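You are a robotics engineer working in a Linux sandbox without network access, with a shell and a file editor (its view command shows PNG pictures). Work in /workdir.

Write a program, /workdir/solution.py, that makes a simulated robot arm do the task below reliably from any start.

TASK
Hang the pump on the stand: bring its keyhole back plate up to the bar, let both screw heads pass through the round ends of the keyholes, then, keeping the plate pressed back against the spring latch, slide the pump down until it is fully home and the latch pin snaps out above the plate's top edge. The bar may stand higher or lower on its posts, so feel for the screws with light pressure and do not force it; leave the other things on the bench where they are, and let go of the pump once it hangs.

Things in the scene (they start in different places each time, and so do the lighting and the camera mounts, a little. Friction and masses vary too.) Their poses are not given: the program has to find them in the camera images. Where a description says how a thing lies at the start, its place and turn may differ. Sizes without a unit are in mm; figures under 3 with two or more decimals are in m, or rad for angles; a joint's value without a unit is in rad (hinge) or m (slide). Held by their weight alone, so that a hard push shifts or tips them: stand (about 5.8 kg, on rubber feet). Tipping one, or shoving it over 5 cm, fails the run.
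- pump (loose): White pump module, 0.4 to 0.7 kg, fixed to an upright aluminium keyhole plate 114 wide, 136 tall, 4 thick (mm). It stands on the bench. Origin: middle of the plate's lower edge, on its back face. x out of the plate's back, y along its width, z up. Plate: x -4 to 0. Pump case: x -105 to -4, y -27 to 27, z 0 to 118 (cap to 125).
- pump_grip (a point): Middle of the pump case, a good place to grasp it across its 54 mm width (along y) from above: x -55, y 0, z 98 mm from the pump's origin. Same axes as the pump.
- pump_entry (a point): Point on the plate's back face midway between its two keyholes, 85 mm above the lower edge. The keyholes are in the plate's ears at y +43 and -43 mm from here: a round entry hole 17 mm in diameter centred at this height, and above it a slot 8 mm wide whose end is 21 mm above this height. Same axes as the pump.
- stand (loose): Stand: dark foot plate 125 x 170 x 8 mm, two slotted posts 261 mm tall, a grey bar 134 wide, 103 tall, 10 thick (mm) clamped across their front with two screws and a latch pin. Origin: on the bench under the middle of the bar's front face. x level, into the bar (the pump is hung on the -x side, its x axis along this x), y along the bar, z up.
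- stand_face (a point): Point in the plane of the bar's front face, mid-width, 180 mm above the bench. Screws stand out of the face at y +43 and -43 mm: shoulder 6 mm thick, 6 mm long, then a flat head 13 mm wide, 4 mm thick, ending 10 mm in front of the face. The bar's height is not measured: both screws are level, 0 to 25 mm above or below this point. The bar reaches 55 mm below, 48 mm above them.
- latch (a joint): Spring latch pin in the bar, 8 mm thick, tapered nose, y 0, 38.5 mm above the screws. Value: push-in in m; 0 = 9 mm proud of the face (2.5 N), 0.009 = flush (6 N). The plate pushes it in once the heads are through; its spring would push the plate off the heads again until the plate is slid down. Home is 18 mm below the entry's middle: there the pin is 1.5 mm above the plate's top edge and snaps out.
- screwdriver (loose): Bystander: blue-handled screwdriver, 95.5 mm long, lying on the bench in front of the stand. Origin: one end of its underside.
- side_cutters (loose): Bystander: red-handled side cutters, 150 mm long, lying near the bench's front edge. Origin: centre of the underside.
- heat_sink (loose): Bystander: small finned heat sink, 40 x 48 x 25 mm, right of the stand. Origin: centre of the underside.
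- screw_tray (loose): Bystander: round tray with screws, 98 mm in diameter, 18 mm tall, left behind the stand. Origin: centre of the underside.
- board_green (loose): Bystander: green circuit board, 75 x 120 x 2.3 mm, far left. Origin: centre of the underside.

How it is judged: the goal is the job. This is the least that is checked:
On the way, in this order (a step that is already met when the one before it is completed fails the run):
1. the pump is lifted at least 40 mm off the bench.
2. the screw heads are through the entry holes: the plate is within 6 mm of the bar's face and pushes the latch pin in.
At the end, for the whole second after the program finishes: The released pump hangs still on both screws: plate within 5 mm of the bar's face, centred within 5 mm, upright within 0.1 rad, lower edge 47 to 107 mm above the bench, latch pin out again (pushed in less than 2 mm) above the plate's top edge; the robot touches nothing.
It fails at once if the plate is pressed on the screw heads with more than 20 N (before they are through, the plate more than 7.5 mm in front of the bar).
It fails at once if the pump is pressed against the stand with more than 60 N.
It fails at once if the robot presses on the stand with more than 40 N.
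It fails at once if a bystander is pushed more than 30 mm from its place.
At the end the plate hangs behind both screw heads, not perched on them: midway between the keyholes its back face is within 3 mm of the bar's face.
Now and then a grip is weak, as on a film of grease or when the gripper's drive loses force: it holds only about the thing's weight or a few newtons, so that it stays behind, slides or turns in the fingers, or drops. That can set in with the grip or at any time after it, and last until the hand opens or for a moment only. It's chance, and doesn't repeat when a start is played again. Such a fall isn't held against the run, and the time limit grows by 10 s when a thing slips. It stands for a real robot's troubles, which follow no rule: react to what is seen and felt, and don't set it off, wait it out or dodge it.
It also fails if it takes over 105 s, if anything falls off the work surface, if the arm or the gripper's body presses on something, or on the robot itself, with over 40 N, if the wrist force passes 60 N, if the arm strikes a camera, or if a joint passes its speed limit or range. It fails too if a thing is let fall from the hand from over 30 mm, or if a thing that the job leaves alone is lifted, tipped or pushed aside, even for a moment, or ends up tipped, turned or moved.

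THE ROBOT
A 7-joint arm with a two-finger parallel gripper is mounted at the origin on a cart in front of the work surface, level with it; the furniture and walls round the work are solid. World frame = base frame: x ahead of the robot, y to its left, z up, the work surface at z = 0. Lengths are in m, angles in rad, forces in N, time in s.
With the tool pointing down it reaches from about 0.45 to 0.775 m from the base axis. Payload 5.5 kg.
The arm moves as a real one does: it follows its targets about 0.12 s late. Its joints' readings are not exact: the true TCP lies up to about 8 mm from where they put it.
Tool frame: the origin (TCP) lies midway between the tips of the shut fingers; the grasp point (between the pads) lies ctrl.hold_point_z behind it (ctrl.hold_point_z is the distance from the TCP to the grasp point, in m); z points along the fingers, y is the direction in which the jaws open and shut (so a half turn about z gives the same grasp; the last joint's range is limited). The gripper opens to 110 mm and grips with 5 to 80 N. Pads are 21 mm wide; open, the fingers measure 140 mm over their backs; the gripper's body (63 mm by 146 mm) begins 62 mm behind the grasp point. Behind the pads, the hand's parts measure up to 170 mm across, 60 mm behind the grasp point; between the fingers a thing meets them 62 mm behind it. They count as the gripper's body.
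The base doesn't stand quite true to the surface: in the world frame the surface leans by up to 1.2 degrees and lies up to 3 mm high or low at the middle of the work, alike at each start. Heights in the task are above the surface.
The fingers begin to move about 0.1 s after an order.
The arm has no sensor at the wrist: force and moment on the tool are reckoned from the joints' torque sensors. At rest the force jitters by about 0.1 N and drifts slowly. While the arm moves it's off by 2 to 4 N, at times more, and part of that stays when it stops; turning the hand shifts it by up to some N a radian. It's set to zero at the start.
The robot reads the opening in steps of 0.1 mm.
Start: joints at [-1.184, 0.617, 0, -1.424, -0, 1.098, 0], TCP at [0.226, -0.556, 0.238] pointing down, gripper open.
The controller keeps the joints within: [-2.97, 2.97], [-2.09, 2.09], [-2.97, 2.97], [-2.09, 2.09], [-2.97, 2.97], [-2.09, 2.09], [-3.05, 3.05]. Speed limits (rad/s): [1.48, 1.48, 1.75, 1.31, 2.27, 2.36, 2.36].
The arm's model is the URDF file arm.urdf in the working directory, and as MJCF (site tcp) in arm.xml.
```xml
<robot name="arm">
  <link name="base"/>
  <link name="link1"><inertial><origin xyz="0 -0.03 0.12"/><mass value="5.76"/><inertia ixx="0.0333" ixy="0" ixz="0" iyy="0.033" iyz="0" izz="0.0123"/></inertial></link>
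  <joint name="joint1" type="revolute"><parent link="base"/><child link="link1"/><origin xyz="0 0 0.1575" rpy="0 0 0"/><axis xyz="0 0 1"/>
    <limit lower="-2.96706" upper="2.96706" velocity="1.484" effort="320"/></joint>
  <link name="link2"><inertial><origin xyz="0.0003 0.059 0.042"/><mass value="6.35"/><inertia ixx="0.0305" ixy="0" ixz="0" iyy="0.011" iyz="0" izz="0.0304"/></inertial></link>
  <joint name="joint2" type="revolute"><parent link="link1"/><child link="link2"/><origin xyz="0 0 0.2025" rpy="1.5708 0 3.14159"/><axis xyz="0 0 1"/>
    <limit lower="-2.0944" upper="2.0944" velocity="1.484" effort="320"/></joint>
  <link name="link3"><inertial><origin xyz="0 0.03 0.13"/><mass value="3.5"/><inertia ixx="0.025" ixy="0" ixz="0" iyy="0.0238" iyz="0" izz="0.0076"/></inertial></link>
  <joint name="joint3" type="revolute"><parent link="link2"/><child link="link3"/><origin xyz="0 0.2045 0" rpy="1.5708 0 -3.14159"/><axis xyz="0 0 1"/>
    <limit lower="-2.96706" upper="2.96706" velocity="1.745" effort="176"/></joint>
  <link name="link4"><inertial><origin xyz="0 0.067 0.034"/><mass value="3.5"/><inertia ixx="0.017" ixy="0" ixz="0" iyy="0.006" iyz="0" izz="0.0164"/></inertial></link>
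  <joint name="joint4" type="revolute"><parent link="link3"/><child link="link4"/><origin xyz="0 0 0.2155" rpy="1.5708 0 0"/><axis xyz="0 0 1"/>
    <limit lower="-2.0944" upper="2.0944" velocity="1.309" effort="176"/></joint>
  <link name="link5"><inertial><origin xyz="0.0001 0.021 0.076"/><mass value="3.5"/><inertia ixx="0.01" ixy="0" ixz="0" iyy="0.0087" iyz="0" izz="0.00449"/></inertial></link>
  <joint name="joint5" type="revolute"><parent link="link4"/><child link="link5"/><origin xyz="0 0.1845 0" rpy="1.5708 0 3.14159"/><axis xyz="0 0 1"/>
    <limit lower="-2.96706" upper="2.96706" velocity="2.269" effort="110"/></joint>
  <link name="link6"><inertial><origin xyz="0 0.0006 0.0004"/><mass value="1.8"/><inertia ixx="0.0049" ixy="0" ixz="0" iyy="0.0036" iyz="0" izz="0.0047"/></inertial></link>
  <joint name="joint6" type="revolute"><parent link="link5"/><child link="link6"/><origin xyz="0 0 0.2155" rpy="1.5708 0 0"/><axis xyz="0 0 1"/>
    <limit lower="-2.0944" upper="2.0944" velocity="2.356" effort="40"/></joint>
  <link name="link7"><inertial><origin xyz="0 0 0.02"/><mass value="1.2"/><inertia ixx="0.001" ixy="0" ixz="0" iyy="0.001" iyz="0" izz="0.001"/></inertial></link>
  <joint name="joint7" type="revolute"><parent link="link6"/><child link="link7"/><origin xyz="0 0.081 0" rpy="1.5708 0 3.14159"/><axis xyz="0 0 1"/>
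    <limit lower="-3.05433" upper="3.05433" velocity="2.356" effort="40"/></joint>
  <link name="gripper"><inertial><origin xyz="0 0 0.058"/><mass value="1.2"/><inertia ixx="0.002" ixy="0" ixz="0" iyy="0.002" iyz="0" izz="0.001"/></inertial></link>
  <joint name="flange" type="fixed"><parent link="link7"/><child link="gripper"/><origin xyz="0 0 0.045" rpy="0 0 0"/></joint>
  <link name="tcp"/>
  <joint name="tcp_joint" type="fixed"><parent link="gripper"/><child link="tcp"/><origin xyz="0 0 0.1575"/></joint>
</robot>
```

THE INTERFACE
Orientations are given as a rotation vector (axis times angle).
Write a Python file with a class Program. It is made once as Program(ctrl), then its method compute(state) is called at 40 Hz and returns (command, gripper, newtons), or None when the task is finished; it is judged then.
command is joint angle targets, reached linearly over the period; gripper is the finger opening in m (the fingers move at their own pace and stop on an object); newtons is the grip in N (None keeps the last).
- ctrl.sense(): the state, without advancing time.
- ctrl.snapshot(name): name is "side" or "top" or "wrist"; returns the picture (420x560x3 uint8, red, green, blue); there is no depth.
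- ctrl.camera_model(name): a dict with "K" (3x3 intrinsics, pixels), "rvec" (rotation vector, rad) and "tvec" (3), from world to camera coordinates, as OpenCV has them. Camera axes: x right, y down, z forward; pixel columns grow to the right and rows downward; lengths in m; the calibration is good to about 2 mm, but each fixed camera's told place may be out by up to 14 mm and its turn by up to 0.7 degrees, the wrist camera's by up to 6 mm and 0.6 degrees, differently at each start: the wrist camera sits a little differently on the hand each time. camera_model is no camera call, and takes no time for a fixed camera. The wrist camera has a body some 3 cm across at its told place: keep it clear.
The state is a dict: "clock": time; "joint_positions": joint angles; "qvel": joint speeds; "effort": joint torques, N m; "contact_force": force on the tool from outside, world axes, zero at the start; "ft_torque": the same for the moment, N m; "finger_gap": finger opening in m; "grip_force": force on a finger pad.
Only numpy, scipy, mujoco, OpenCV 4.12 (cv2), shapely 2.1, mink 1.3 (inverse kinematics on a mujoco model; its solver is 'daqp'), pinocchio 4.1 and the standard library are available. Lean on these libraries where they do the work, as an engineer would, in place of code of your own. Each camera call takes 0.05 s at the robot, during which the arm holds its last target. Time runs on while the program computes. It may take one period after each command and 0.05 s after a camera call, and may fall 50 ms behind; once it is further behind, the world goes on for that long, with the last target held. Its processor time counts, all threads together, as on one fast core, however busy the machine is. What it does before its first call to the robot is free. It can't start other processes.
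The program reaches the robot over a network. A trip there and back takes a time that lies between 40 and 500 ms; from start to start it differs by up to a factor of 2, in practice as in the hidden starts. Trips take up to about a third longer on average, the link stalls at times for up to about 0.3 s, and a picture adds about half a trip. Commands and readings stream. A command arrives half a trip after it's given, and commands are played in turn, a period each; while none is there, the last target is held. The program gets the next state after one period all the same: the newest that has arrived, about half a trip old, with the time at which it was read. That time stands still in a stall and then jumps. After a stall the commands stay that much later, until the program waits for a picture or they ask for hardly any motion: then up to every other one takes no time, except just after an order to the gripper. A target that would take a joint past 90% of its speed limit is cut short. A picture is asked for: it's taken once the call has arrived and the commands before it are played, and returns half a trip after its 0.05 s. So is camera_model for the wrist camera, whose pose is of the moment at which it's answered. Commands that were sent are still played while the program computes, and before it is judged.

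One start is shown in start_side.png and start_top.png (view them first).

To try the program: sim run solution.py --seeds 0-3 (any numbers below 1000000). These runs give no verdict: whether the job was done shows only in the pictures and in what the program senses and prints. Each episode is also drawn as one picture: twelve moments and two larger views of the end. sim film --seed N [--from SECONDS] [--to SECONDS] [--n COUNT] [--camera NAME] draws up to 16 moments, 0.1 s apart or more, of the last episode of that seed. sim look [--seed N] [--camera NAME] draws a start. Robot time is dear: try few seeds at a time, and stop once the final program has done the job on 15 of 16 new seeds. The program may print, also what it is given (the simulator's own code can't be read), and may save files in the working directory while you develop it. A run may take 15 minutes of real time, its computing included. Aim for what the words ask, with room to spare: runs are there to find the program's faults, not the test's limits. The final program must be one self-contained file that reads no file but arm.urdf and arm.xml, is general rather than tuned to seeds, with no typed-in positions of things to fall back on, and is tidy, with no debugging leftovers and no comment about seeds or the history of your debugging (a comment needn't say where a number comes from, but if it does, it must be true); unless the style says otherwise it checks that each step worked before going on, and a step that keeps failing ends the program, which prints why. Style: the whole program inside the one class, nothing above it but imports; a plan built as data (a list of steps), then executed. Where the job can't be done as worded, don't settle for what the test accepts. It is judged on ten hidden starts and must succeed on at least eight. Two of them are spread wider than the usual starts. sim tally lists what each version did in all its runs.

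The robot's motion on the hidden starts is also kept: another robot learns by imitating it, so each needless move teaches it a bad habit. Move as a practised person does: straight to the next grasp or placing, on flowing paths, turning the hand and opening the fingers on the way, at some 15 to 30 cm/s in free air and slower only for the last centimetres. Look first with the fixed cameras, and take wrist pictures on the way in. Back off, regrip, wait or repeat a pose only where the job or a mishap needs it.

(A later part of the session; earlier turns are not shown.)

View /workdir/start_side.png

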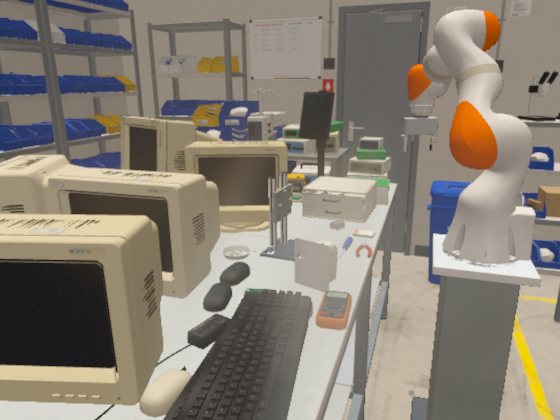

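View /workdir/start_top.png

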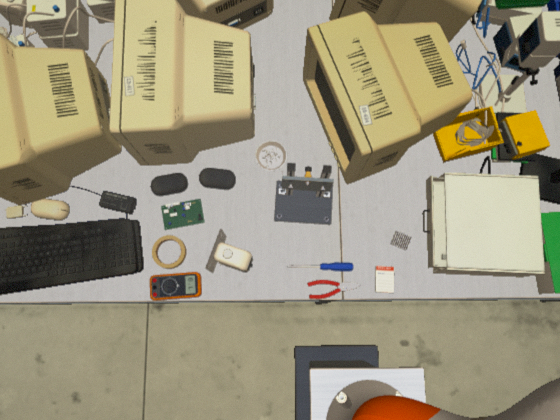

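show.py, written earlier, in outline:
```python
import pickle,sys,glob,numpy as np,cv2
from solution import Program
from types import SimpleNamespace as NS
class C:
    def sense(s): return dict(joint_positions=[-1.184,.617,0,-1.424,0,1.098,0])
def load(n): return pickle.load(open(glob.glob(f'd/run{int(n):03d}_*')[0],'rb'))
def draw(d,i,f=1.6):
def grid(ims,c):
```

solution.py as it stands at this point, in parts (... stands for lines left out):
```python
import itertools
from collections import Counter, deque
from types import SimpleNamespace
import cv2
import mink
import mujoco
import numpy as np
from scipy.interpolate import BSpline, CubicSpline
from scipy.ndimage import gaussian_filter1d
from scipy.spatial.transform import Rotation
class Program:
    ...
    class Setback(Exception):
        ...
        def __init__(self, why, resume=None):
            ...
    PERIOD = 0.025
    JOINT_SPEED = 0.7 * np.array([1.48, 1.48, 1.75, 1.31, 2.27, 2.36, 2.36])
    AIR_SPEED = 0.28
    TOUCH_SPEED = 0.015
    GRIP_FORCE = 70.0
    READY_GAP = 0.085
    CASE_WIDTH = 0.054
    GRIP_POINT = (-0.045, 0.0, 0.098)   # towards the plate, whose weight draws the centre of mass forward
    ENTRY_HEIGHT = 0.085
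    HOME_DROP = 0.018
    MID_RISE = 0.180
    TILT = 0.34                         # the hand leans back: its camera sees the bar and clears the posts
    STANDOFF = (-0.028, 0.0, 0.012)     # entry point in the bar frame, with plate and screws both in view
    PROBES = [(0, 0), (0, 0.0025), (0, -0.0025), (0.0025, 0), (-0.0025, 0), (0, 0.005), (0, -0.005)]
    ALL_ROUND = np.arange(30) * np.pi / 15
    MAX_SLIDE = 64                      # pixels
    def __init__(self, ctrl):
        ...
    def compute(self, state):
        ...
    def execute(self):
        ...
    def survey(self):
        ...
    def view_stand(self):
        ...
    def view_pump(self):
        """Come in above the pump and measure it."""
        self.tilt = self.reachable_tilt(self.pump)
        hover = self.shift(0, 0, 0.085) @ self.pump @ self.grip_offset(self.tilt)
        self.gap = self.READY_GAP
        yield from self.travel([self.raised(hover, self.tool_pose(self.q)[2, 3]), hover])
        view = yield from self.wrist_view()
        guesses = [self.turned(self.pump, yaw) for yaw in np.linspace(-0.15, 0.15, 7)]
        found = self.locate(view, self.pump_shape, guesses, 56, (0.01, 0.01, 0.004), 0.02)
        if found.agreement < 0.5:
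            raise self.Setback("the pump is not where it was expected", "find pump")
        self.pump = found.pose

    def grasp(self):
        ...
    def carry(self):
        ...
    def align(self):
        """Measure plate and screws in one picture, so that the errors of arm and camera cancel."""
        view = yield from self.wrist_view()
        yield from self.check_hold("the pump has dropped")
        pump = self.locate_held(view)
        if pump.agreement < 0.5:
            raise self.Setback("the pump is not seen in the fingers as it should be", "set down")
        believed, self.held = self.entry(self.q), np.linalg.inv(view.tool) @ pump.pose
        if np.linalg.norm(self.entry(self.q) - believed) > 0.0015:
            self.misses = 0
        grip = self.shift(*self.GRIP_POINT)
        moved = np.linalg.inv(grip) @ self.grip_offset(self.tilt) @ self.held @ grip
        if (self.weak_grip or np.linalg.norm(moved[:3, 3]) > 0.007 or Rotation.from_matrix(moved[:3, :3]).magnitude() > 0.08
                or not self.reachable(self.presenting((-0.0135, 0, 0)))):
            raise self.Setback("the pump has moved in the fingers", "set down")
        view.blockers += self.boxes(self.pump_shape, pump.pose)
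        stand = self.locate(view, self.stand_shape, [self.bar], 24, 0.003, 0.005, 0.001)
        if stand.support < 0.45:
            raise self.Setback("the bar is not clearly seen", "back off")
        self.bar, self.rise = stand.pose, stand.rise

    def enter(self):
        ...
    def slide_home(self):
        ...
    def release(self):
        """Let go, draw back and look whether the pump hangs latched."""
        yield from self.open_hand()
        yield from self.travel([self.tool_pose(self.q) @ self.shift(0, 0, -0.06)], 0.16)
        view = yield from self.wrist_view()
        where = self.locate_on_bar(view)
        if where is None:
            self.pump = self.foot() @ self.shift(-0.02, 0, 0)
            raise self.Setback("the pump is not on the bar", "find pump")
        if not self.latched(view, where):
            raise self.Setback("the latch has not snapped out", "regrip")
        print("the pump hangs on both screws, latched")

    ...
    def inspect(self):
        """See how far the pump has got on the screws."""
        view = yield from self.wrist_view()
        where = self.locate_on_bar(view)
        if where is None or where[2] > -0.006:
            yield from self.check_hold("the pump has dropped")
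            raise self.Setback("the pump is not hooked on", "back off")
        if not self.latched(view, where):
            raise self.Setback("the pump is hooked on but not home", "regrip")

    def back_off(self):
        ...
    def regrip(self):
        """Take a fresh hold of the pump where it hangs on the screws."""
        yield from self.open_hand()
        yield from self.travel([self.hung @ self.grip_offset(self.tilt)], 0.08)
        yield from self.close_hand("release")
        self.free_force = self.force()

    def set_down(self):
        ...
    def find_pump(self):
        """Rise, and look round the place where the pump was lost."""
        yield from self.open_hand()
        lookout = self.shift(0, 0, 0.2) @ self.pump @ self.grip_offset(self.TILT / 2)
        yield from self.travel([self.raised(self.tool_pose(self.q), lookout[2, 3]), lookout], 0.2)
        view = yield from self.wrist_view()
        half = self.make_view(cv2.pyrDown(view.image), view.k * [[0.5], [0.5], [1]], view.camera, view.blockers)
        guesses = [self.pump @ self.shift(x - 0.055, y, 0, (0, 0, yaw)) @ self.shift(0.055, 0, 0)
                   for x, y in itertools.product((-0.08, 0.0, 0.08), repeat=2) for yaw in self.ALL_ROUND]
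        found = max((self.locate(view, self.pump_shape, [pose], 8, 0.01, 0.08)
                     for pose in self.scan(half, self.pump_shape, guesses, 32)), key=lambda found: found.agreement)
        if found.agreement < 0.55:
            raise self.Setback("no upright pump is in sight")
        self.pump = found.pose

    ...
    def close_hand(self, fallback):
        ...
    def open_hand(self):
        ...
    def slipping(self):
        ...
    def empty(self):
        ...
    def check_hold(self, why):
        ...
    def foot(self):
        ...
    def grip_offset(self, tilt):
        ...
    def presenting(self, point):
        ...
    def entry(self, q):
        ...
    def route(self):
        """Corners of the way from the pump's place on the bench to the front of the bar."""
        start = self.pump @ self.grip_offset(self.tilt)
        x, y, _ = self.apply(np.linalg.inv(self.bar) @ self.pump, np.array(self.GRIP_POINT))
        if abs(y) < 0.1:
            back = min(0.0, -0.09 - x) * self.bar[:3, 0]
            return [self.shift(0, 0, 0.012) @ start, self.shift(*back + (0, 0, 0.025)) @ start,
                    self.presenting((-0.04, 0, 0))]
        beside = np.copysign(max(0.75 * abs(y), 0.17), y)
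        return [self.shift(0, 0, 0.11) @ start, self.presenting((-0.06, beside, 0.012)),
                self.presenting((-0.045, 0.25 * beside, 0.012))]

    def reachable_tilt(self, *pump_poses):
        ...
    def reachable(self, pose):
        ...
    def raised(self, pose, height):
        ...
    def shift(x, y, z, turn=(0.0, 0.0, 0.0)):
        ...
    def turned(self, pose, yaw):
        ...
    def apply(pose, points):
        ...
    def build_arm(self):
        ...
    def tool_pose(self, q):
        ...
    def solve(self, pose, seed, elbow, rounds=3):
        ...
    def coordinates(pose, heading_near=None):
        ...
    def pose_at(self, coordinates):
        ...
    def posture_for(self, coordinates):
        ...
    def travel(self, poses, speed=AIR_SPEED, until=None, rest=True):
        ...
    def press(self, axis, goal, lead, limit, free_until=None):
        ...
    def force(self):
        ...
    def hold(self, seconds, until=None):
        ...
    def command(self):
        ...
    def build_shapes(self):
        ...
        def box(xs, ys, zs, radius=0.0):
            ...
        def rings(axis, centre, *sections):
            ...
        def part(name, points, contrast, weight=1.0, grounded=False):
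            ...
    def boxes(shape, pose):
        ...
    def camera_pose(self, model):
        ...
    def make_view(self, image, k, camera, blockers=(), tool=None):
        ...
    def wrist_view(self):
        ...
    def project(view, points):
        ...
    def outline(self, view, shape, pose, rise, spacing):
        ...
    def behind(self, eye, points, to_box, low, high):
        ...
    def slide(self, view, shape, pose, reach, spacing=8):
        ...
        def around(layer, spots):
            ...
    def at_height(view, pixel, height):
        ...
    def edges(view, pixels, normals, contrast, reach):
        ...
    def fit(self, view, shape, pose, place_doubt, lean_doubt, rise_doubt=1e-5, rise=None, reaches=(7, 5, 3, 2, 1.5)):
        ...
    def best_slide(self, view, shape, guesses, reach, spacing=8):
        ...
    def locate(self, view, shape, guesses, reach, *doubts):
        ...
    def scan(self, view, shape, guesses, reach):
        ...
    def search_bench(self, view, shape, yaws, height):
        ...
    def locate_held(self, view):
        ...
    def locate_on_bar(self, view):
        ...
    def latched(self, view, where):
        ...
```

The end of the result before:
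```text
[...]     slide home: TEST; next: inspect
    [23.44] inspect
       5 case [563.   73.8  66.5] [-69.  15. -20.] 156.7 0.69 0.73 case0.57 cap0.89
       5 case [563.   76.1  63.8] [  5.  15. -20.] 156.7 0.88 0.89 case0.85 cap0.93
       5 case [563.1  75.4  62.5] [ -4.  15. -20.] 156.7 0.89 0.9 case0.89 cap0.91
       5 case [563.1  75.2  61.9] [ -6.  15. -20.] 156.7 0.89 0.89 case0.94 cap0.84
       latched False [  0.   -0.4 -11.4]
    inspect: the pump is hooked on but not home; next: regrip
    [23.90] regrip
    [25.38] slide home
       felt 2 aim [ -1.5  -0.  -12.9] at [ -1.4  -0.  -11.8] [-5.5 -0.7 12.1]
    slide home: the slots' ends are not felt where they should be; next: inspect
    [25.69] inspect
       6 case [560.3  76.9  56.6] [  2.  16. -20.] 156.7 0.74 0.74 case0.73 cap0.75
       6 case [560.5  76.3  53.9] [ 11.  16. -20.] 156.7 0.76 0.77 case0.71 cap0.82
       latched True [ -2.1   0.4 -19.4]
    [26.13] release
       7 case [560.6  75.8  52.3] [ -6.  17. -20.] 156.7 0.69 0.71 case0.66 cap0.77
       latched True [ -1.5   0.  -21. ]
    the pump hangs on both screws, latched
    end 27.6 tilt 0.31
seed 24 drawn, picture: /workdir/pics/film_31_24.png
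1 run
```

```bash
cd /workdir; export OMP_NUM_THREADS=1; cat > t9.py <<'E'
from show import *
from scipy.spatial.transform import Rotation as Ro
import copy
ims=[]
for r,n,p in((4142,4,(.5785,-.014,0,.16)),(4025,5,(.578,-.018,.005,-.08)),(4005,4,(.582,.2276,0,-.17))):
    d=load(r);v=d['views'][n];b=[f for f in d['fits'] if f[1]=='bar'][3];V=P.make_view(v['image'],v['k'],v['camera'],v['blockers'])
    T=P.shift(*p[:3])@P.shift(0,0,0,(-.018,.015,0))@P.shift(0,0,0,(0,0,p[3]))
    uns=copy.deepcopy(P.pump_shape)
    for q in uns:q.contrast=0;q.weight=1
    for nm,sh in(('pump',P.pump_shape),('case',P.case_shape),('even',uns)):
        f=P.locate(V,sh,[P.turned(T,y) for y in np.linspace(-.15,.15,7)],40,.01,.05);f=P.fit(V,sh,f.pose,.01,.05)
        D=np.linalg.inv(b[2]@P.shift(0,0,-b[3]))@f.pose;print(r,nm,(D[:3,3]*1e3).round(1),(Ro.from_matrix(D[:3,:3]).as_rotvec()*1e3).round(),{k:round(float(x),2) for k,x in f.parts.items()})
        ims.append(draw(dict(views=d['views'],fits=[(n,'plate',f.pose,0,v['camera'])]),n,2.2)[250:800,380:1020])
grid(ims,3)
E
python t9.py
```

View /workdir/v.png

```text
4142 pump [-8.8  0.5  3. ] [-17. -43. 105.] {'plate': 0.3, 'case': 0.74, 'cap': 0.67}
4142 case [-11.4  -1.1  -2.4] [ -6. -40.  67.] {'case': 0.78, 'cap': 0.74}
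4142 even [-14.4   3.7  -4.7] [41. -7. 81.] {'plate': 0.38, 'case': 0.75, 'cap': 0.59}
4025 pump [-12.5  -7.9   7.4] [  28.   -7. -149.] {'plate': 0.34, 'case': 0.73, 'cap': 0.93}
4025 case [-15.7  -8.4   4.3] [  33.   26. -184.] {'case': 0.84, 'cap': 0.8}
4025 even [-16.7 -12.9   3.8] [ -13.   33. -176.] {'plate': 0.28, 'case': 0.84, 'cap': 0.72}
4005 pump [-66.   68.9  -1.1] [  8. -26.   1.] {'plate': 0.42, 'case': 0.55, 'cap': 0.47}
4005 case [-51.9  72.8   4.7] [  24. -132.   43.] {'case': 0.95, 'cap': 0.63}
4005 even [-55.1  70.6   3.4] [  10. -102.   30.] {'plate': 0.55, 'case': 0.88, 'cap': 0.55}
```

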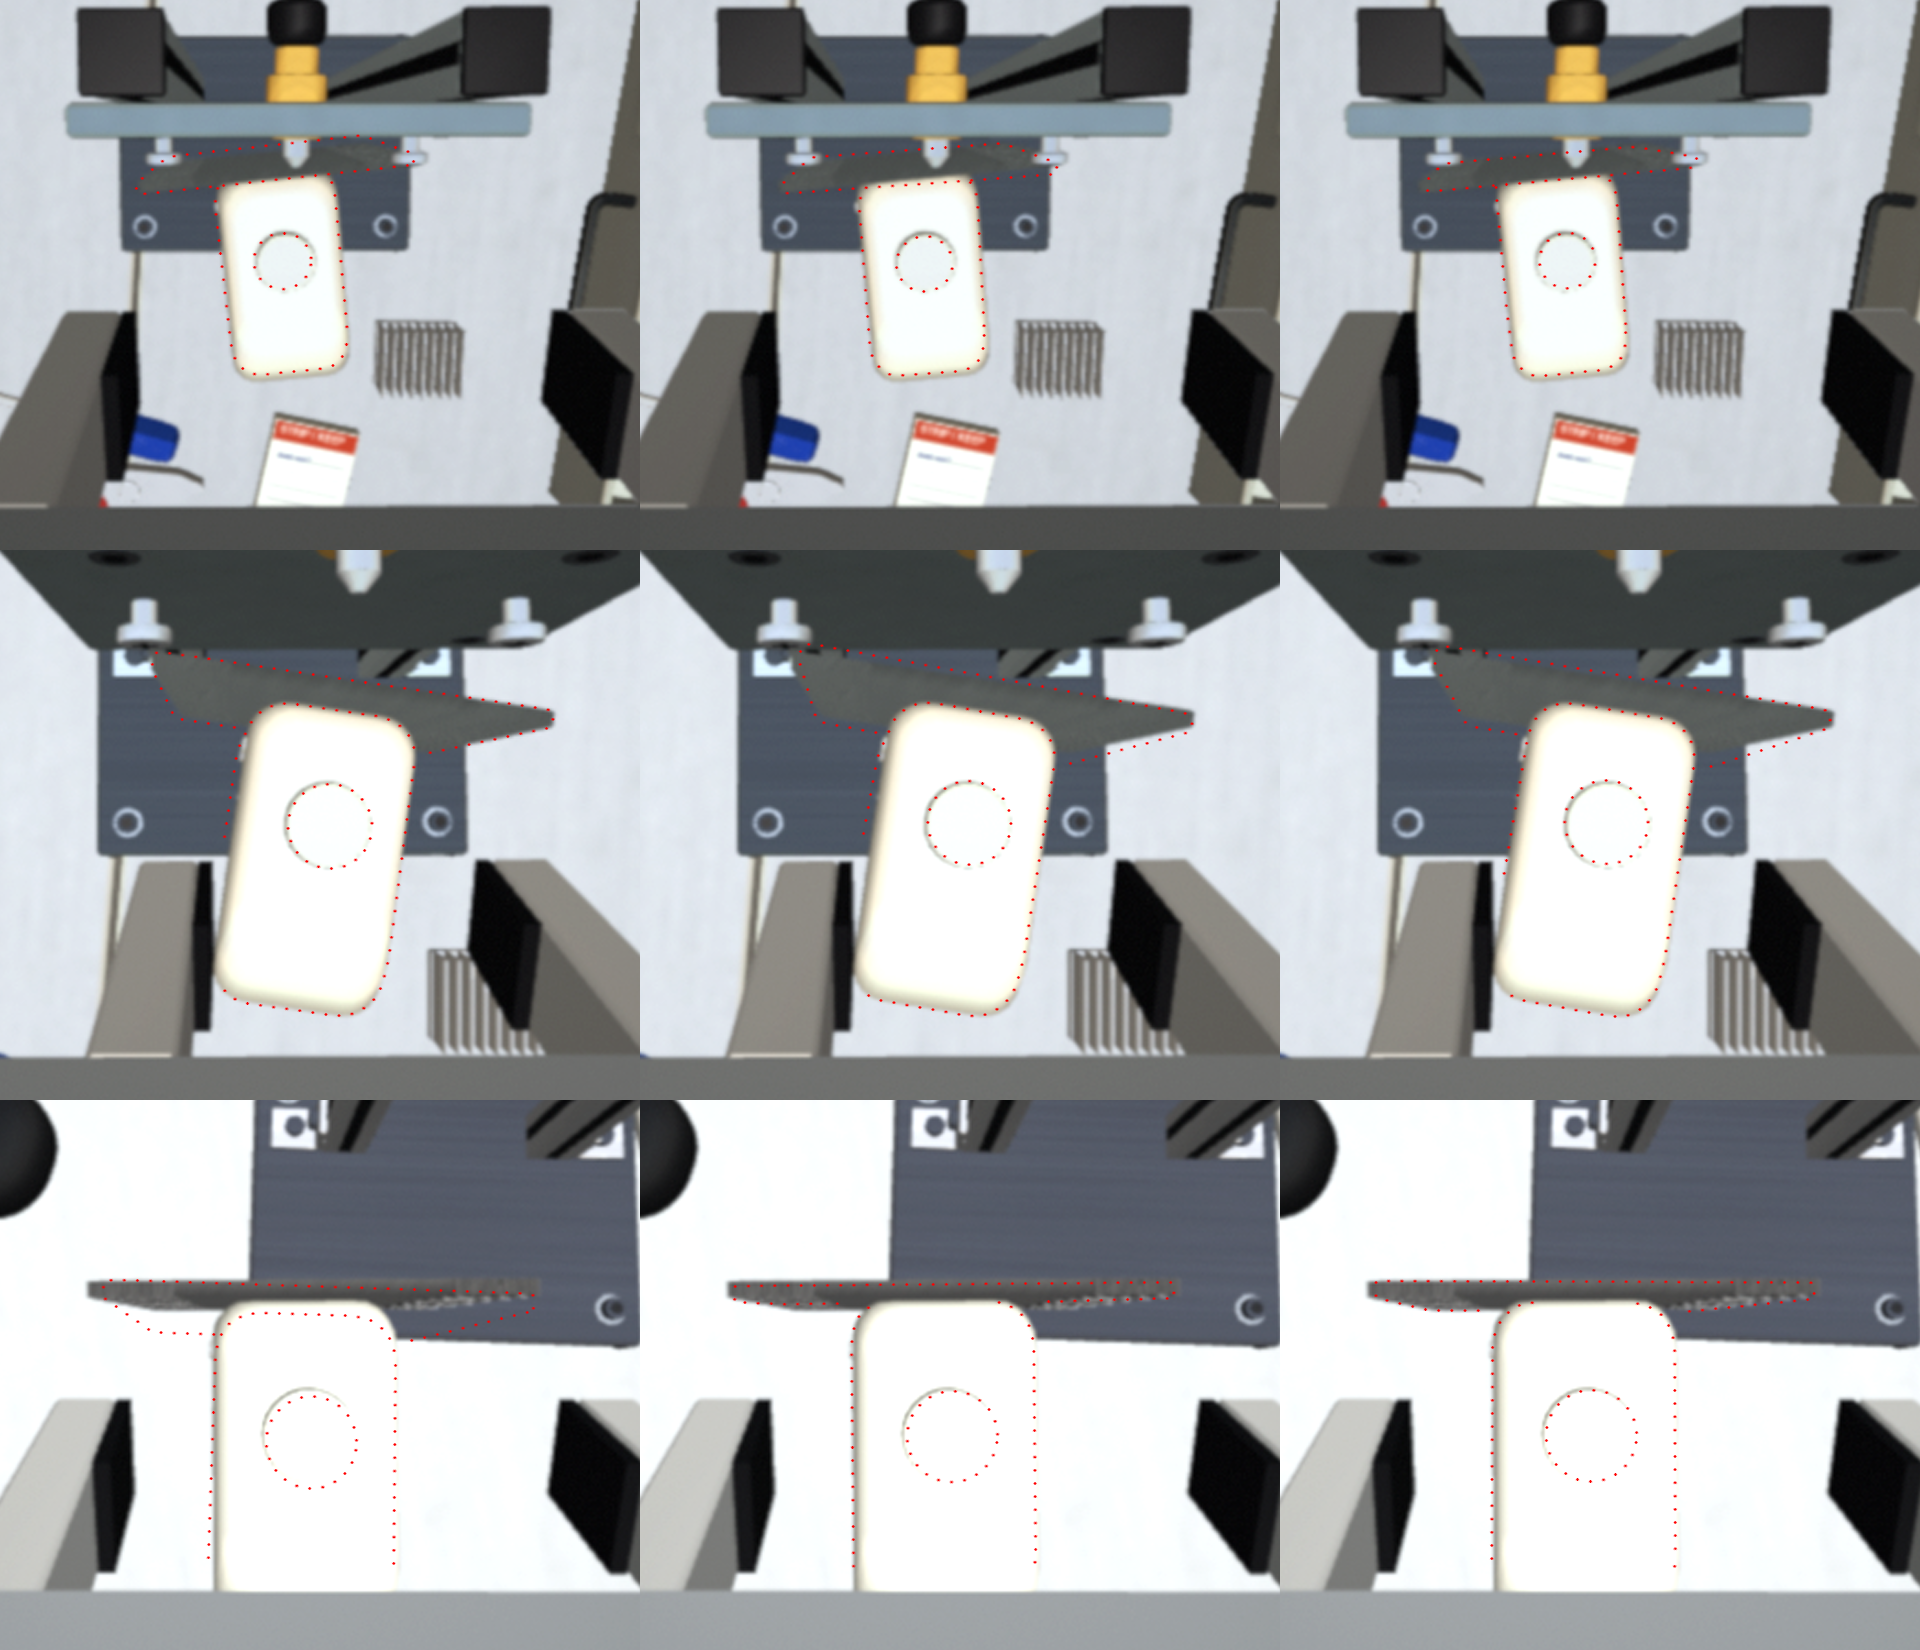

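```bash
cd /workdir; export OMP_NUM_THREADS=1 OPENBLAS_NUM_THREADS=1; python - <<'E'
exec(open('ed.py').read())
rep('''        if found.agreement < 0.5:
            raise self.Setback("the pump is not where''','''        if found.agreement < 0.48:
            raise self.Setback("the pump is not where''')
rep("        if found.agreement < 0.55:\n            raise self.Setback(\"no upright","        if found.agreement < 0.45:\n            raise self.Setback(\"no upright")
rep("magnitude() > 0.08","magnitude() > 0.1")
rep('''        if not self.latched(view, where):
            raise self.Setback("the pump is hooked on but not home", "regrip")
''','')
rep('"""See how far the pump has got on the screws."""','"""See whether the pump hangs on the screws; if it does, the hand may let go and look again."""')
rep('''        yield from self.open_hand()
        yield from self.travel([self.hung''','''        yield from self.travel([self.hung''')
rep('''            back = min(0.0, -0.09 - x) * self.bar[:3, 0]
            return [self.shift(0, 0, 0.012) @ start, self.shift(*back + (0, 0, 0.025)) @ start,
                    self.presenting((-0.04, 0, 0))]''','''            lifted = self.shift(0, 0, np.clip(self.rise - 0.16, 0.003, 0.03)) @ start    # stays below the screws
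            return [lifted, self.shift(*min(0.0, -0.08 - x) * self.bar[:3, 0]) @ lifted, self.presenting((-0.035, 0, 0))]''')
save()
E
mk(){ (cat solution.py devtail.py inj.py; echo "INJ=$2"; echo "GAP=${3:-0}") > $1.py; }; mk i2 "('limp','enter',135)" .05385
sim run i2.py --seeds 22 | grep -v '^    \[.*\(survey\|view stand\)$'; cat solution.py
```

```text
seed 22: ran (44.18 s, 2.52 s of it while the program computed)
  peaks (forces smoothed over 0.04 s; joint_speed as a share of its limit): {'wrist_N': 38.06, 'joint_speed': 0.69}
  printed:
    d/run4243_.pk
    [4.53] view pump
       2 plate [558.4 403.1  -5.7] [794.  21.  -4.] 175.5 0.99 0.93 plate1.00 case0.95 cap0.84
    [7.62] grasp
    [9.14] carry
    [11.80] align
       3 plate [-0.2 -0.2 -0. ] [-1.  3. -2.] 175.5 0.78 0.77 plate0.78 case0.69 cap0.84
       3 plate [-0.2 -0.2 -0. ] [-1.  3. -2.] 175.5 0.78 0.77 plate0.78 case0.70 cap0.84
       3 bar [594.6 -10.3 178.8] [ 65.  15. -19.] 175.6 0.73 0.53 bar0.67 crease0.97 pin0.37 foot0.96 head0.45 shoulder1.00 post0.90
    [12.23] enter
       INJECT limp 15.68
    enter: the pump has dropped; next: find pump
    [16.88] find pump
       4 plate [574.1 -39.5   1.4] [-297.  -13.  -25.] 175.6 0.54 0.56 plate0.52 case0.68 cap0.48
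       4 plate [574.2 -39.5   1. ] [-296.  -14.  -32.] 175.6 0.57 0.61 plate0.55 case0.74 cap0.56
       4 plate [ 672.9 -113.9   10.4] [-1290.   -83.   -17.] 175.6 0.26 0.17 plate0.27 case0.25 cap0.00
       4 plate [ 672.9 -114.7    8.8] [-1296.   -86.   -18.] 175.6 0.28 0.18 plate0.29 case0.25 cap0.00
       4 plate [ 589.6 -170.9    6.3] [-1606.   -21.    36.] 175.6 0.41 0.21 plate0.46 case0.17 cap0.00
       4 plate [465.4  -6.    4. ] [2837.  -45.   38.] 175.6 0.19 0.25 plate0.10 case0.61 cap0.04
       4 plate [464.  -17.5   6.1] [2980.  -15.   16.] 175.6 0.19 0.15 plate0.18 case0.26 cap0.00
       4 plate [ 566.7 -169.7    5.8] [-1662.   -20.   -59.] 175.6 0.42 0.21 plate0.49 case0.13 cap0.00
       4 plate [639.  -17.3   3.6] [2020.  -34.   25.] 175.6 0.09 0.08 plate0.08 case0.16 cap0.00
       4 plate [495.2  52.3   1.9] [1620.  -27.   42.] 175.6 0.33 0.28 plate0.35 case0.31 cap0.19
    [18.88] view pump
       6 plate [575.2 -41.2   3.7] [-311.   -9.  -33.] 175.6 0.49 0.58 plate0.46 case0.66 cap0.60
    [21.07] grasp
    [22.59] carry
    [23.86] align
       7 plate [-0.8  0.8  6.4] [3. 2. 2.] 175.6 0.69 0.6 plate0.70 case0.58 cap0.53
       7 plate [-0.3  1.3  8.4] [ 5. -4. 12.] 175.6 0.7 0.77 plate0.70 case0.75 cap0.86
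    align: the pump has moved in the fingers; next: set down
    [24.26] set down
       8 plate [-0.4  1.5  8.3] [ 5. -3. 16.] 175.6 0.47 0.73 plate0.43 case0.86 cap0.90
       8 plate [-0.4  1.6  8.3] [ 6. -3. 18.] 175.6 0.45 0.73 plate0.42 case0.86 cap0.90
       felt 2 aim [-20.3 -24.5 -83.7] at [-20.6 -24.5 -82.8] [-2.7 -0.8  5.8]
    [27.77] view pump
       9 plate [575.8 -41.    5. ] [-299.  -10.  -33.] 175.6 0.49 0.67 plate0.43 case0.96 cap0.63
    [29.06] grasp
    [30.53] carry
    [31.79] align
       10 plate [-0.7  0.8  5.1] [5. 4. 1.] 175.6 0.73 0.64 plate0.74 case0.66 cap0.52
       10 plate [-0.5  1.1  6.1] [6. 1. 7.] 175.6 0.73 0.6 plate0.75 case0.63 cap0.42
       10 plate [36.4  0.1 -1.9] [  10. -293.   -5.] 175.6 0.26 0.19 plate0.27 case0.26 cap0.05
       10 plate [36.9 -3.5 -5.1] [   9. -294.  -20.] 175.6 0.25 0.17 plate0.26 case0.20 cap0.05
       10 plate [-36.9 -12.7 -35.9] [ -8. 395. -17.] 175.6 0.17 0.18 plate0.15 case0.37 cap0.02
       10 plate [ 24.2  -7.5 -17.5] [   4. -146.    4.] 175.6 0.4 0.19 plate0.42 case0.12 cap0.02
       10 bar [594.2 -10.4 178.7] [ 66.  15. -19.] 175.5 0.73 0.52 bar0.67 crease0.98 pin0.44 foot0.88 head0.41 shoulder1.00 post0.82
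    [32.23] enter
       felt 0 aim [1.4 0.  0.1] at [ 0.3  0.  -0.6] [-7.7  0.5  0.9]
    [37.52] slide home
       felt 2 aim [  1.4   0.  -19.7] at [  0.5   0.  -19.3] [-11.9   0.8   8.4]
    [41.09] release
       11 case [590.1 -12.7  76.4] [ 67.  16. -18.] 175.5 0.66 0.73 case0.56 cap0.90
       11 case [590.4 -13.3  74.4] [ 58.  16. -18.] 175.5 0.76 0.78 case0.73 cap0.82
       latched True [ -2.2  -0.8 -19.2]
    the pump hangs on both screws, latched
    end 42.5 tilt 0.34
seed 22 drawn, picture: /workdir/pics/film_32_22.png
1 run
import itertools
from collections import Counter, deque
from types import SimpleNamespace

import cv2
import mink
import mujoco
import numpy as np
from scipy.interpolate import BSpline, CubicSpline
from scipy.ndimage import gaussian_filter1d
from scipy.spatial.transform import Rotation


class Program:
    """Hangs the pump on the stand's two screws.

    Poses are 4x4 matrices. The bar frame has the stand's axes and lies on the bar's face,
    midway between the screws. Things are located by fitting outlines of their parts to the
    edges in a picture. Steps are generators that yield one command per period.
    """

    class Setback(Exception):
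        """A step did not work; `resume` names the step to go on with, or None to give up."""

        def __init__(self, why, resume=None):
            super().__init__(why)
            self.resume = resume

    PERIOD = 0.025
    JOINT_SPEED = 0.7 * np.array([1.48, 1.48, 1.75, 1.31, 2.27, 2.36, 2.36])
    AIR_SPEED = 0.28
    TOUCH_SPEED = 0.015
    GRIP_FORCE = 70.0
    READY_GAP = 0.085
    CASE_WIDTH = 0.054
    GRIP_POINT = (-0.045, 0.0, 0.098)   # towards the plate, whose weight draws the centre of mass forward
    ENTRY_HEIGHT = 0.085
    HOME_DROP = 0.018
    MID_RISE = 0.180
    TILT = 0.34                         # the hand leans back: its camera sees the bar and clears the posts
    STANDOFF = (-0.028, 0.0, 0.012)     # entry point in the bar frame, with plate and screws both in view
    PROBES = [(0, 0), (0, 0.0025), (0, -0.0025), (0.0025, 0), (-0.0025, 0), (0, 0.005), (0, -0.005)]
    ALL_ROUND = np.arange(30) * np.pi / 15
    MAX_SLIDE = 64                      # pixels

    def __init__(self, ctrl):
        self.ctrl = ctrl
        cv2.setNumThreads(1)
        self.build_arm()
        self.build_shapes()
        self.state = ctrl.sense()
        self.q = np.array(self.state["joint_positions"])
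        self.gap = 0.11
        self.forces = deque([np.zeros(3)], maxlen=3)
        self.free_force = np.zeros(3)   # the force reading while nothing is touched
        self.mount = self.wrist_k = None
        self.bar = None
        self.pump = self.hung = None    # the pump's pose on the bench and on the bar
        self.held = None                # the pump's pose in the tool frame
        self.rise = self.MID_RISE       # the screws' height above the bench
        self.tilt = self.TILT
        self.last_held_at = self.q
        self.weak_grip = False
        self.misses = 0
        self.plan = [
            # name, action, next step, tries
            ("survey", self.survey, "view stand", 2),
            ("view stand", self.view_stand, "view pump", 2),
            ("view pump", self.view_pump, "grasp", 3),
            ("grasp", self.grasp, "carry", 3),
            ("carry", self.carry, "align", 4),
            ("align", self.align, "enter", 4),
            ("enter", self.enter, "slide home", len(self.PROBES)),
            ("slide home", self.slide_home, "release", 3),
            ("release", self.release, None, 3),
            # reached only after a setback
            ("inspect", self.inspect, "release", 9),
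            ("back off", self.back_off, "align", 3),
            ("regrip", self.regrip, "slide home", 2),
            ("set down", self.set_down, "view pump", 3),
            ("find pump", self.find_pump, "view pump", 1),
        ]
        self.commands = self.execute()

    def compute(self, state):
        self.state = state
        self.forces.append(np.array(state["contact_force"]))
        if not self.slipping():
            self.last_held_at = np.array(state["joint_positions"])
        return next(self.commands, None)

    def execute(self):
        steps = {name: rest for name, *rest in self.plan}
        name, failures = self.plan[0][0], Counter()
        while name:
            action, following, tries = steps[name]
            try:
                yield from action()
            except self.Setback as setback:
                failures[name] += 1
                following = setback.resume if failures[name] < tries else None
                print(f"{name}: {setback}; " + (f"next: {following}" if following else "giving up"))
            name = following

    # ------------------------------------------------------------------ steps

    def survey(self):
        """Find the stand and the pump with the top camera."""
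        wrist = self.ctrl.camera_model("wrist")
        self.wrist_k = np.array(wrist["K"])
        self.mount = np.linalg.inv(self.tool_pose(self.q)) @ self.camera_pose(wrist)
        top = self.ctrl.camera_model("top")
        view = self.make_view(self.ctrl.snapshot("top"), np.array(top["K"]), self.camera_pose(top))
        stand = next(self.search_bench(view, self.stand_shape, np.linspace(-0.7, 0.7, 8), self.rise))
        pump = max(self.search_bench(view, self.pump_shape, self.ALL_ROUND, 0.0), key=lambda found: found.agreement)
        yield self.command()
        if stand.support < 0.35 or pump.agreement < 0.5:
            raise self.Setback("the top camera does not show both stand and pump", "survey")
        self.bar, self.pump = stand.pose, pump.pose

    def view_stand(self):
        """Measure the wrist camera's mount and the stand, on the way to the pump."""
        yield from self.travel([self.bar @ self.shift(-0.05, 0.0, 0.04) @ self.grip_offset(self.reachable_tilt())])
        view = yield from self.wrist_view()
        blockers, view.blockers = view.blockers, []
        pads = self.locate(view, self.pad_shape, [view.tool], 24, 0.004, 0.005)
        if pads.support > 0.6:
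            self.mount = np.linalg.inv(pads.pose) @ view.camera
        view.camera, view.blockers = view.tool @ self.mount, blockers
        guesses = [self.turned(self.shift(0, 0, up) @ self.bar, yaw)
                   for yaw in (-0.06, -0.03, 0.0, 0.03, 0.06) for up in (-0.024, -0.012, 0.0, 0.012, 0.024)]
        _, guess = self.best_slide(view, self.stand_shape, guesses, 64)
        found = max((self.fit(view, self.stand_shape, guess, 0.02, 0.03, 0.02, rise=self.MID_RISE + up)
                     for up in (-0.017, 0.0, 0.017)), key=lambda found: found.support)
        if found.support < 0.55:
            raise self.Setback("the wrist camera does not show the stand", "view stand")
        foot = self.foot()
        self.bar, self.rise = found.pose, found.rise
        self.pump = self.foot() @ np.linalg.inv(foot) @ self.pump   # the top camera's error is shared

    def view_pump(self):
        """Come in above the pump and measure it."""
        self.tilt = self.reachable_tilt(self.pump)
        hover = self.shift(0, 0, 0.085) @ self.pump @ self.grip_offset(self.tilt)
        self.gap = self.READY_GAP
        yield from self.travel([self.raised(hover, self.tool_pose(self.q)[2, 3]), hover])
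        view = yield from self.wrist_view()
        guesses = [self.turned(self.pump, yaw) for yaw in np.linspace(-0.15, 0.15, 7)]
        found = self.locate(view, self.pump_shape, guesses, 56, (0.01, 0.01, 0.004), 0.02)
        if found.agreement < 0.48:
            raise self.Setback("the pump is not where it was expected", "find pump")
        self.pump = found.pose

    def grasp(self):
        goal = self.pump @ self.grip_offset(self.tilt)
        yield from self.travel([self.shift(0, 0, 0.05) @ goal, goal], 0.16)
        yield from self.close_hand("view pump")

    def carry(self):
        """Lift the pump, turn it beside the stand and bring it in front of the screws."""
        if (yield from self.travel(self.route() + [self.presenting(self.STANDOFF)], 0.24, self.slipping)):
            yield from self.check_hold("the pump has dropped")
            raise self.Setback("the pump is slipping out", "set down")

    def align(self):
        """Measure plate and screws in one picture, so that the errors of arm and camera cancel."""
        view = yield from self.wrist_view()
        yield from self.check_hold("the pump has dropped")
        pump = self.locate_held(view)
        if pump.agreement < 0.5:
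            raise self.Setback("the pump is not seen in the fingers as it should be", "set down")
        believed, self.held = self.entry(self.q), np.linalg.inv(view.tool) @ pump.pose
        if np.linalg.norm(self.entry(self.q) - believed) > 0.0015:
            self.misses = 0
        grip = self.shift(*self.GRIP_POINT)
        moved = np.linalg.inv(grip) @ self.grip_offset(self.tilt) @ self.held @ grip
        if (self.weak_grip or np.linalg.norm(moved[:3, 3]) > 0.007 or Rotation.from_matrix(moved[:3, :3]).magnitude() > 0.1
                or not self.reachable(self.presenting((-0.0135, 0, 0)))):
            raise self.Setback("the pump has moved in the fingers", "set down")
        view.blockers += self.boxes(self.pump_shape, pump.pose)
        stand = self.locate(view, self.stand_shape, [self.bar], 24, 0.003, 0.005, 0.001)
        if stand.support < 0.45:
            raise self.Setback("the bar is not clearly seen", "back off")
        self.bar, self.rise = stand.pose, stand.rise

    def enter(self):
        """Feel for the screws, pass over their heads and press the plate on the bar."""
        y, z = self.PROBES[self.misses % len(self.PROBES)]
        self.free_force = self.force()
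        yield from self.travel([self.presenting((-0.022, y, z)), self.presenting((-0.0135, y, z))], 0.04, rest=False)
        if (yield from self.press(0, -0.006, lead=0.0016, limit=6.0, free_until=-0.0115)):
            self.misses += 1
            raise self.Setback("the plate meets the screw heads", "back off")
        felt = ((yield from self.press(0, 0.0, lead=0.003, limit=9.0))
                or (yield from self.press(0, 0.003, lead=0.0012, limit=7.5)))
        if not felt or self.entry(self.q)[0] < -0.001:
            self.misses += felt
            self.weak_grip = not felt
            raise self.Setback("the bar is not felt where it was seen", "inspect")

    def slide_home(self):
        """Slide the pump down, still pressed against the latch, until the screws stop it."""
        home = self.PROBES[self.misses % len(self.PROBES)][1] - self.HOME_DROP
        jammed = yield from self.press(2, min(self.entry(self.q)[2], home + 0.0015), lead=0.0014, limit=10.0)
        if jammed or not (yield from self.press(2, home - 0.004, lead=0.0006, limit=7.0)):
            self.weak_grip = not jammed
            raise self.Setback("the slots' ends are not felt where they should be", "inspect")

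    def release(self):
        """Let go, draw back and look whether the pump hangs latched."""
        yield from self.open_hand()
        yield from self.travel([self.tool_pose(self.q) @ self.shift(0, 0, -0.06)], 0.16)
        view = yield from self.wrist_view()
        where = self.locate_on_bar(view)
        if where is None:
            self.pump = self.foot() @ self.shift(-0.02, 0, 0)
            raise self.Setback("the pump is not on the bar", "find pump")
        if not self.latched(view, where):
            raise self.Setback("the latch has not snapped out", "regrip")
        print("the pump hangs on both screws, latched")

    # ------------------------------------------------------------------ recovery steps
< truncated lines 285-571 >
...ight, grounded=grounded,
                                   low=points.min(axis=0) - 3e-4, high=points.max(axis=0) + 3e-4)

        case = [box((-91.4 - 10.3 * np.cos(a), -4), (-27.1, 27.1), (0, 105 + 10.3 * np.sin(a)), 12.8)
                for a in quarter[::2]]
        self.pump_shape = [
            part("plate", box((-4, 0), (-57, 57), (0, 136), np.array([0.0, 5.5, 5.5])), -1),
            part("case", np.vstack(case), 0, 0.15),
            part("cap", rings(2, (-40.7, 0), (123, 12.3), (123.5, 12.3)), 0, 0.05),
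        ]
        self.case_shape = [SimpleNamespace(**{**vars(each), "weight": 1.0}) for each in self.pump_shape[1:]]
        self.white_spots = np.array([(x, y, 0.115) for x in (-0.02, -0.04, -0.065, -0.08) for y in (-0.008, 0.008)])
        self.stand_shape = [
            part("bar", box((0, 10), (-67, 67), (-54.5, 48), 2.0), -1),
            part("crease", box((0, 0), (-64, 64), (47.2, 47.2)), 0, 0.1),
            part("pin", rings(0, (0, 38.5), (0, 4), (-5, 4), (-9, 1.5)), 1, 0.2),
            part("foot", box((-70.2, 55), (-85, 85), (0, 7)), -1, grounded=True),
        ]
        for side in (-1, 1):
            self.stand_shape += [
                part("head", rings(0, (43 * side, 0), (-6, 6.3), (-9, 6.3), (-10, 5)), 1, 0.05),
                part("shoulder", rings(0, (43 * side, 0), (0, 3), (-6, 3)), 1, 0.5),
                part("post", box((10, 30), (45 * side - 10, 45 * side + 10), (259, 261)), -1, 0.5, True),
            ]
        self.pad_shape = [part("pad", box((-10.5, 10.5), (55.2 * side, 58 * side), (-27.2, -0.6)), -1)
                          for side in (-1, 1)]

    @staticmethod
    def boxes(shape, pose):
        return [(np.linalg.inv(pose), part.low, part.high) for part in shape]

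    # ------------------------------------------------------------------ vision

    def camera_pose(self, model):
        return np.linalg.inv(self.shift(*np.ravel(model["tvec"]), np.ravel(model["rvec"])))

    def make_view(self, image, k, camera, blockers=(), tool=None):
        grey = cv2.GaussianBlur(image.astype(np.float32).mean(axis=2), (0, 0), 0.6)
        soft = cv2.GaussianBlur(grey, (0, 0), 1.0)
        slope = np.dstack([cv2.Sobel(soft, -1, 1, 0), cv2.Sobel(soft, -1, 0, 1)]) / 8
        slope /= np.linalg.norm(slope, axis=2, keepdims=True) + 3.0
        slope = np.pad(slope, [(self.MAX_SLIDE,) * 2] * 2 + [(0, 0)])
        light = np.pad(np.clip(3 * soft / np.percentile(soft, 80) - 1.6, 0.1, 1.0), self.MAX_SLIDE, mode="edge")
        return SimpleNamespace(image=image, grey=grey, slope=slope, light=light, k=k, camera=camera,
                               blockers=list(blockers), tool=tool)

    def wrist_view(self):
        """Take a wrist picture once the arm has caught up; the hand's own parts block the view."""
        yield from self.hold(0.15)
        image = self.ctrl.snapshot("wrist")
        self.state = self.ctrl.sense()
        tool = self.tool_pose(self.state["joint_positions"])
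        inner = self.state["finger_gap"] / 2
        hand = [((-0.033, -0.09, -0.13), (0.033, 0.09, -0.087)),
                ((-0.013, inner - 0.002, -0.075), (0.013, inner + 0.018, 0.002)),
                ((-0.013, -inner - 0.018, -0.075), (0.013, 0.002 - inner, 0.002))]
        blockers = [(np.linalg.inv(tool), np.array(low), np.array(high)) for low, high in hand]
        return self.make_view(image, self.wrist_k, tool @ self.mount, blockers, tool)

    @staticmethod
    def project(view, points):
        local = (points - view.camera[:3, 3]) @ view.camera[:3, :3]
        depth = np.maximum(local[:, 2], 0.01)
        return local[:, :2] / depth[:, None] * np.diag(view.k)[:2] + view.k[:2, 2], depth

    def outline(self, view, shape, pose, rise, spacing):
        """Sample the visible outline of a shape: world points, pixels, outward normals, part numbers."""
        frames = [pose @ self.shift(0, 0, -rise) if part.grounded else pose for part in shape]
        samples = []
        for number, (part, frame) in enumerate(zip(shape, frames)):
            points = self.apply(frame, part.points)
            pixels, depth = self.project(view, points)
            hull = cv2.convexHull(pixels.astype(np.float32), returnPoints=False)[:, 0]
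            after = np.roll(hull, -1)
            sides = pixels[after] - pixels[hull]
            lengths = np.hypot(*sides.T) + 1e-9
            along = np.r_[0.0, np.cumsum(lengths)]
            at = np.arange(spacing / 2, min(along[-1], 3000), spacing)
            side = np.searchsorted(along, at) - 1
            a, b, t = hull[side], after[side], (at - along[side]) / lengths[side]
            t = t * depth[a] / (t * depth[a] + (1 - t) * depth[b])
            samples.append(np.c_[points[a] + (points[b] - points[a]) * t[:, None],
                                 sides[side, ::-1] * (1, -1) / lengths[side, None], np.full(len(at), number)])
        samples = np.vstack(samples)
        points, numbers = samples[:, :3], samples[:, 5].astype(int)
        pixels, _ = self.project(view, points)
        seen = np.all((pixels > 4) & (pixels < np.array(view.grey.shape[::-1]) - 5), axis=1)
        eye = view.camera[:3, 3]
        for number, (part, frame) in enumerate(zip(shape, frames)):
            if part.name not in ("crease", "foot"):
                seen &= (numbers == number) | ~self.behind(eye, points, np.linalg.inv(frame), part.low, part.high)
        for blocker in view.blockers:
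            seen &= ~self.behind(eye, points, *blocker)
        return points[seen], pixels[seen], samples[seen, 3:5], numbers[seen]

    def behind(self, eye, points, to_box, low, high):
        """Which of the points a box hides from the eye."""
        eye = self.apply(to_box, eye)
        rays = self.apply(to_box, points) - eye + 1e-12
        first, second = (low - eye) / rays, (high - eye) / rays
        near, far = np.minimum(first, second).max(axis=1), np.maximum(first, second).min(axis=1)
        return (near < far) & (far > 0) & (near < 1 - 0.004 / np.linalg.norm(rays, axis=1))

    def slide(self, view, shape, pose, reach, spacing=8):
        """Shift a pose sideways by up to `reach` pixels to where its outline meets most edges."""
        points, pixels, normals, numbers = self.outline(view, shape, pose, self.rise, spacing)
        if len(points) < 12:
            return 0.0, pose

        def around(layer, spots):
            windows = np.lib.stride_tricks.sliding_window_view(layer, (2 * reach + 1,) * 2, (0, 1))[..., ::2, ::2]
            columns, rows = np.round(spots).astype(int).T + self.MAX_SLIDE - reach
            return windows[rows.clip(0, len(windows) - 1), columns.clip(0, windows.shape[1] - 1)]

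        outward = np.einsum("nk,nkij->nij", normals.astype(np.float32), around(view.slope, pixels))
        contrast = np.array([part.contrast for part in shape], np.float32)[numbers, None, None]
        score = (outward * np.where(contrast == 0, outward, -contrast * np.abs(outward))).sum(axis=0)
        if shape is self.pump_shape:
            score *= around(view.light, self.project(view, self.apply(pose, self.white_spots))[0]).min(axis=0)
        row, column = np.unravel_index(score.argmax(), score.shape)
        centre = points.mean(axis=0)
        pixel = self.project(view, centre[None])[0][0] + (2 * column - reach, 2 * row - reach)
        return score.max(), self.shift(*(self.at_height(view, pixel, centre[2]) - centre)) @ pose

    @staticmethod
    def at_height(view, pixel, height):
        ray = view.camera[:3, :3] @ np.linalg.solve(view.k, np.r_[pixel, 1.0])
        return view.camera[:3, 3] + ray * (height - view.camera[2, 3]) / ray[2]

    @staticmethod
    def edges(view, pixels, normals, contrast, reach):
        """The offset along each normal of the likeliest edge within reach, and whether there is one."""
        steps = np.arange(-reach - 1, reach + 1.01, 0.5)
        grid = (pixels[:, None] + normals[:, None] * steps[:, None]).astype(np.float32)
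        profile = cv2.remap(view.grey, grid[..., 0], grid[..., 1], cv2.INTER_CUBIC, borderMode=cv2.BORDER_REPLICATE)
        fall = profile[:, :-2] - profile[:, 2:]
        fall = np.where(contrast[:, None] == 0, np.abs(fall), fall * contrast[:, None])
        before, middle, after, steps = fall[:, :-2], fall[:, 1:-1], fall[:, 2:], steps[2:-2]
        peaks = (middle > before) & (middle >= after) & (middle > 2.5)
        merit = peaks * np.minimum(middle, 15.0) * np.exp(-0.5 * (steps / reach) ** 2)
        best = np.arange(len(merit)), merit.argmax(axis=1)
        bend = np.minimum(before[best] - 2 * middle[best] + after[best], -1e-6)
        return steps[best[1]] + 0.25 * (before[best] - after[best]) / bend, peaks[best]

    def fit(self, view, shape, pose, place_doubt, lean_doubt, rise_doubt=1e-5, rise=None, reaches=(7, 5, 3, 2, 1.5)):
        """Refine a pose against the picture's edges, within the given doubts about the guess."""
        stiffness = 1 / np.r_[np.ones(3) * place_doubt, lean_doubt, lean_doubt, 0.1, rise_doubt] ** 2
        contrast, weight, grounded = np.array([(p.contrast, p.weight, p.grounded) for p in shape]).T
        rise, moved = rise or self.rise, np.zeros(7)
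        pivot = np.mean([shape[0].low, shape[0].high], axis=0)
        for reach in reaches:
            points, pixels, normals, numbers = self.outline(view, shape, pose, rise, 3)
            if len(points) < 12:
                return SimpleNamespace(pose=pose, rise=rise, support=0.0, agreement=0.0, parts={})
            offsets, found = self.edges(view, pixels, normals, contrast[numbers], reach)
            depth = self.project(view, points)[1]
            across = np.c_[normals * np.diag(view.k)[:2], -((pixels - view.k[:2, 2]) * normals).sum(axis=1)]
            pull = across @ view.camera[:3, :3].T / depth[:, None]
            centre = self.apply(pose, pivot)
            jacobian = np.c_[pull, np.cross(points - centre, pull), -grounded[numbers] * (pull @ pose[:3, 2])]
            step = np.zeros(7)
            for scale in (0.5 * reach, 0.3 * reach, 0.2 * reach, 0.2 * reach):
                trust = found * weight[numbers] / (1 + ((offsets - jacobian @ step) / scale) ** 2) / (3 * scale) ** 2
                step = np.linalg.solve(jacobian.T * trust @ jacobian + np.diag(stiffness),
                                       jacobian.T * trust @ offsets - stiffness * moved)
            moved += step
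            pose = self.shift(*(centre + step[:3]), step[3:6]) @ self.shift(*-centre) @ pose
            rise += step[6]
        matched = found & (np.abs(offsets - jacobian @ step) < 1.0)
        parts = {shape[n].name: matched[numbers == n].mean() for n in np.unique(numbers)}
        return SimpleNamespace(pose=pose, rise=rise, parts=parts, support=np.average(matched, weights=weight[numbers]),
                               agreement=sum(parts.values()) / len(shape))

    def best_slide(self, view, shape, guesses, reach, spacing=8):
        return max((self.slide(view, shape, guess, reach, spacing) for guess in guesses), key=lambda match: match[0])

    def locate(self, view, shape, guesses, reach, *doubts):
        """Fit a shape, starting from the guess that matches best within `reach` pixels."""
        return self.fit(view, shape, self.best_slide(view, shape, guesses, reach)[1], *doubts)

    def scan(self, view, shape, guesses, reach):
        """The best matches round many rough guesses, best first, no more than two from one spot."""
        rivals = []
        for _, pose in sorted((self.slide(view, shape, guess, reach, 6) for guess in guesses), key=lambda match: -match[0]):
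            if len(rivals) < 10 and sum(np.linalg.norm(pose[:2, 3] - other[:2, 3]) < 0.06 for other in rivals) < 2:
                rivals.append(pose)
        matches = [self.best_slide(view, shape, [self.turned(pose, yaw) for yaw in (-0.08, 0.0, 0.08)], 8, 3)
                   for pose in rivals]
        return [pose for _, pose in sorted(matches, key=lambda match: -match[0])]

    def search_bench(self, view, shape, yaws, height):
        """Fits of an upright thing anywhere in the arm's reach, from the top picture; best match first."""
        guesses = [self.shift(0.6 * np.cos(bearing), 0.6 * np.sin(bearing), height, (0, 0, yaw))
                   for bearing in np.linspace(-0.9, 0.9, 7) for yaw in yaws]
        return (self.fit(view, shape, pose, (0.01, 0.01, 0.002), 0.002, reaches=(3, 2, 1.5))
                for pose in self.scan(view, shape, guesses, 56))

    def locate_held(self, view):
        """Fit the pump in the fingers, allowing for a slide or a turn between the pads."""
        pose = view.tool @ self.held
        found = self.locate(view, self.pump_shape, [pose], 12, 0.003, 0.03)
        found = self.fit(view, self.pump_shape, found.pose, 0.003, 0.03)
        if found.agreement > 0.65:
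            return found
        grip = self.shift(*self.GRIP_POINT)
        guesses = [pose @ grip @ self.shift(0, 0, -down, (0, pitch, 0)) @ np.linalg.inv(grip)
                   for down in np.arange(0, 0.03, 0.005) for pitch in np.linspace(-0.28, 0.42, 11)]
        matches = sorted((self.slide(view, self.pump_shape, guess, 32) for guess in guesses), key=lambda match: -match[0])
        return max([found] + [self.fit(view, self.pump_shape, guess, 0.005, 0.05) for _, guess in matches[:4]],
                   key=lambda found: found.agreement)

    def locate_on_bar(self, view):
        """The entry point in the bar frame if the pump is seen upright at the bar, else None.

        The plate hardly shows against the bar, so only the white case is fitted.
        """
        stand = self.locate(view, [part for part in self.stand_shape if part.name in ("bar", "crease", "post")],
                            [self.bar], 8, 0.002, 0.002)
        guesses = [stand.pose @ self.shift(-0.001, 0, -self.ENTRY_HEIGHT - drop) for drop in np.linspace(0, self.HOME_DROP, 4)]
        found = max((self.locate(view, self.case_shape, [guess], 10, 0.003, 0.002) for guess in guesses),
                    key=lambda found: found.agreement)
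        where = self.apply(np.linalg.inv(stand.pose) @ found.pose, np.array([0, 0, self.ENTRY_HEIGHT]))
        if found.agreement < 0.55 or abs(where[1]) > 0.005 or where[0] < -0.006:
            return None
        self.bar = stand.pose
        self.hung = self.bar @ self.shift(-0.0015, 0, np.clip(where[2], -self.HOME_DROP, 0) - self.ENTRY_HEIGHT)
        return where

    def latched(self, view, where):
        """Whether the plate is home and the bright pin stands out over its top edge."""
        spots = np.array([[(x, y, 0.0425) for x in (-0.002, -0.003, -0.004)] for y in (0.0, -0.014, 0.014)])
        pixels = self.project(view, self.apply(self.bar, spots.reshape(-1, 3)))[0].astype(np.float32)
        pin, left, right = cv2.remap(view.grey, pixels.reshape(3, 3, 2), None, cv2.INTER_LINEAR).mean(axis=1)
        return where[2] < 0.006 - self.HOME_DROP and pin > 1.25 * min(left, right)
```

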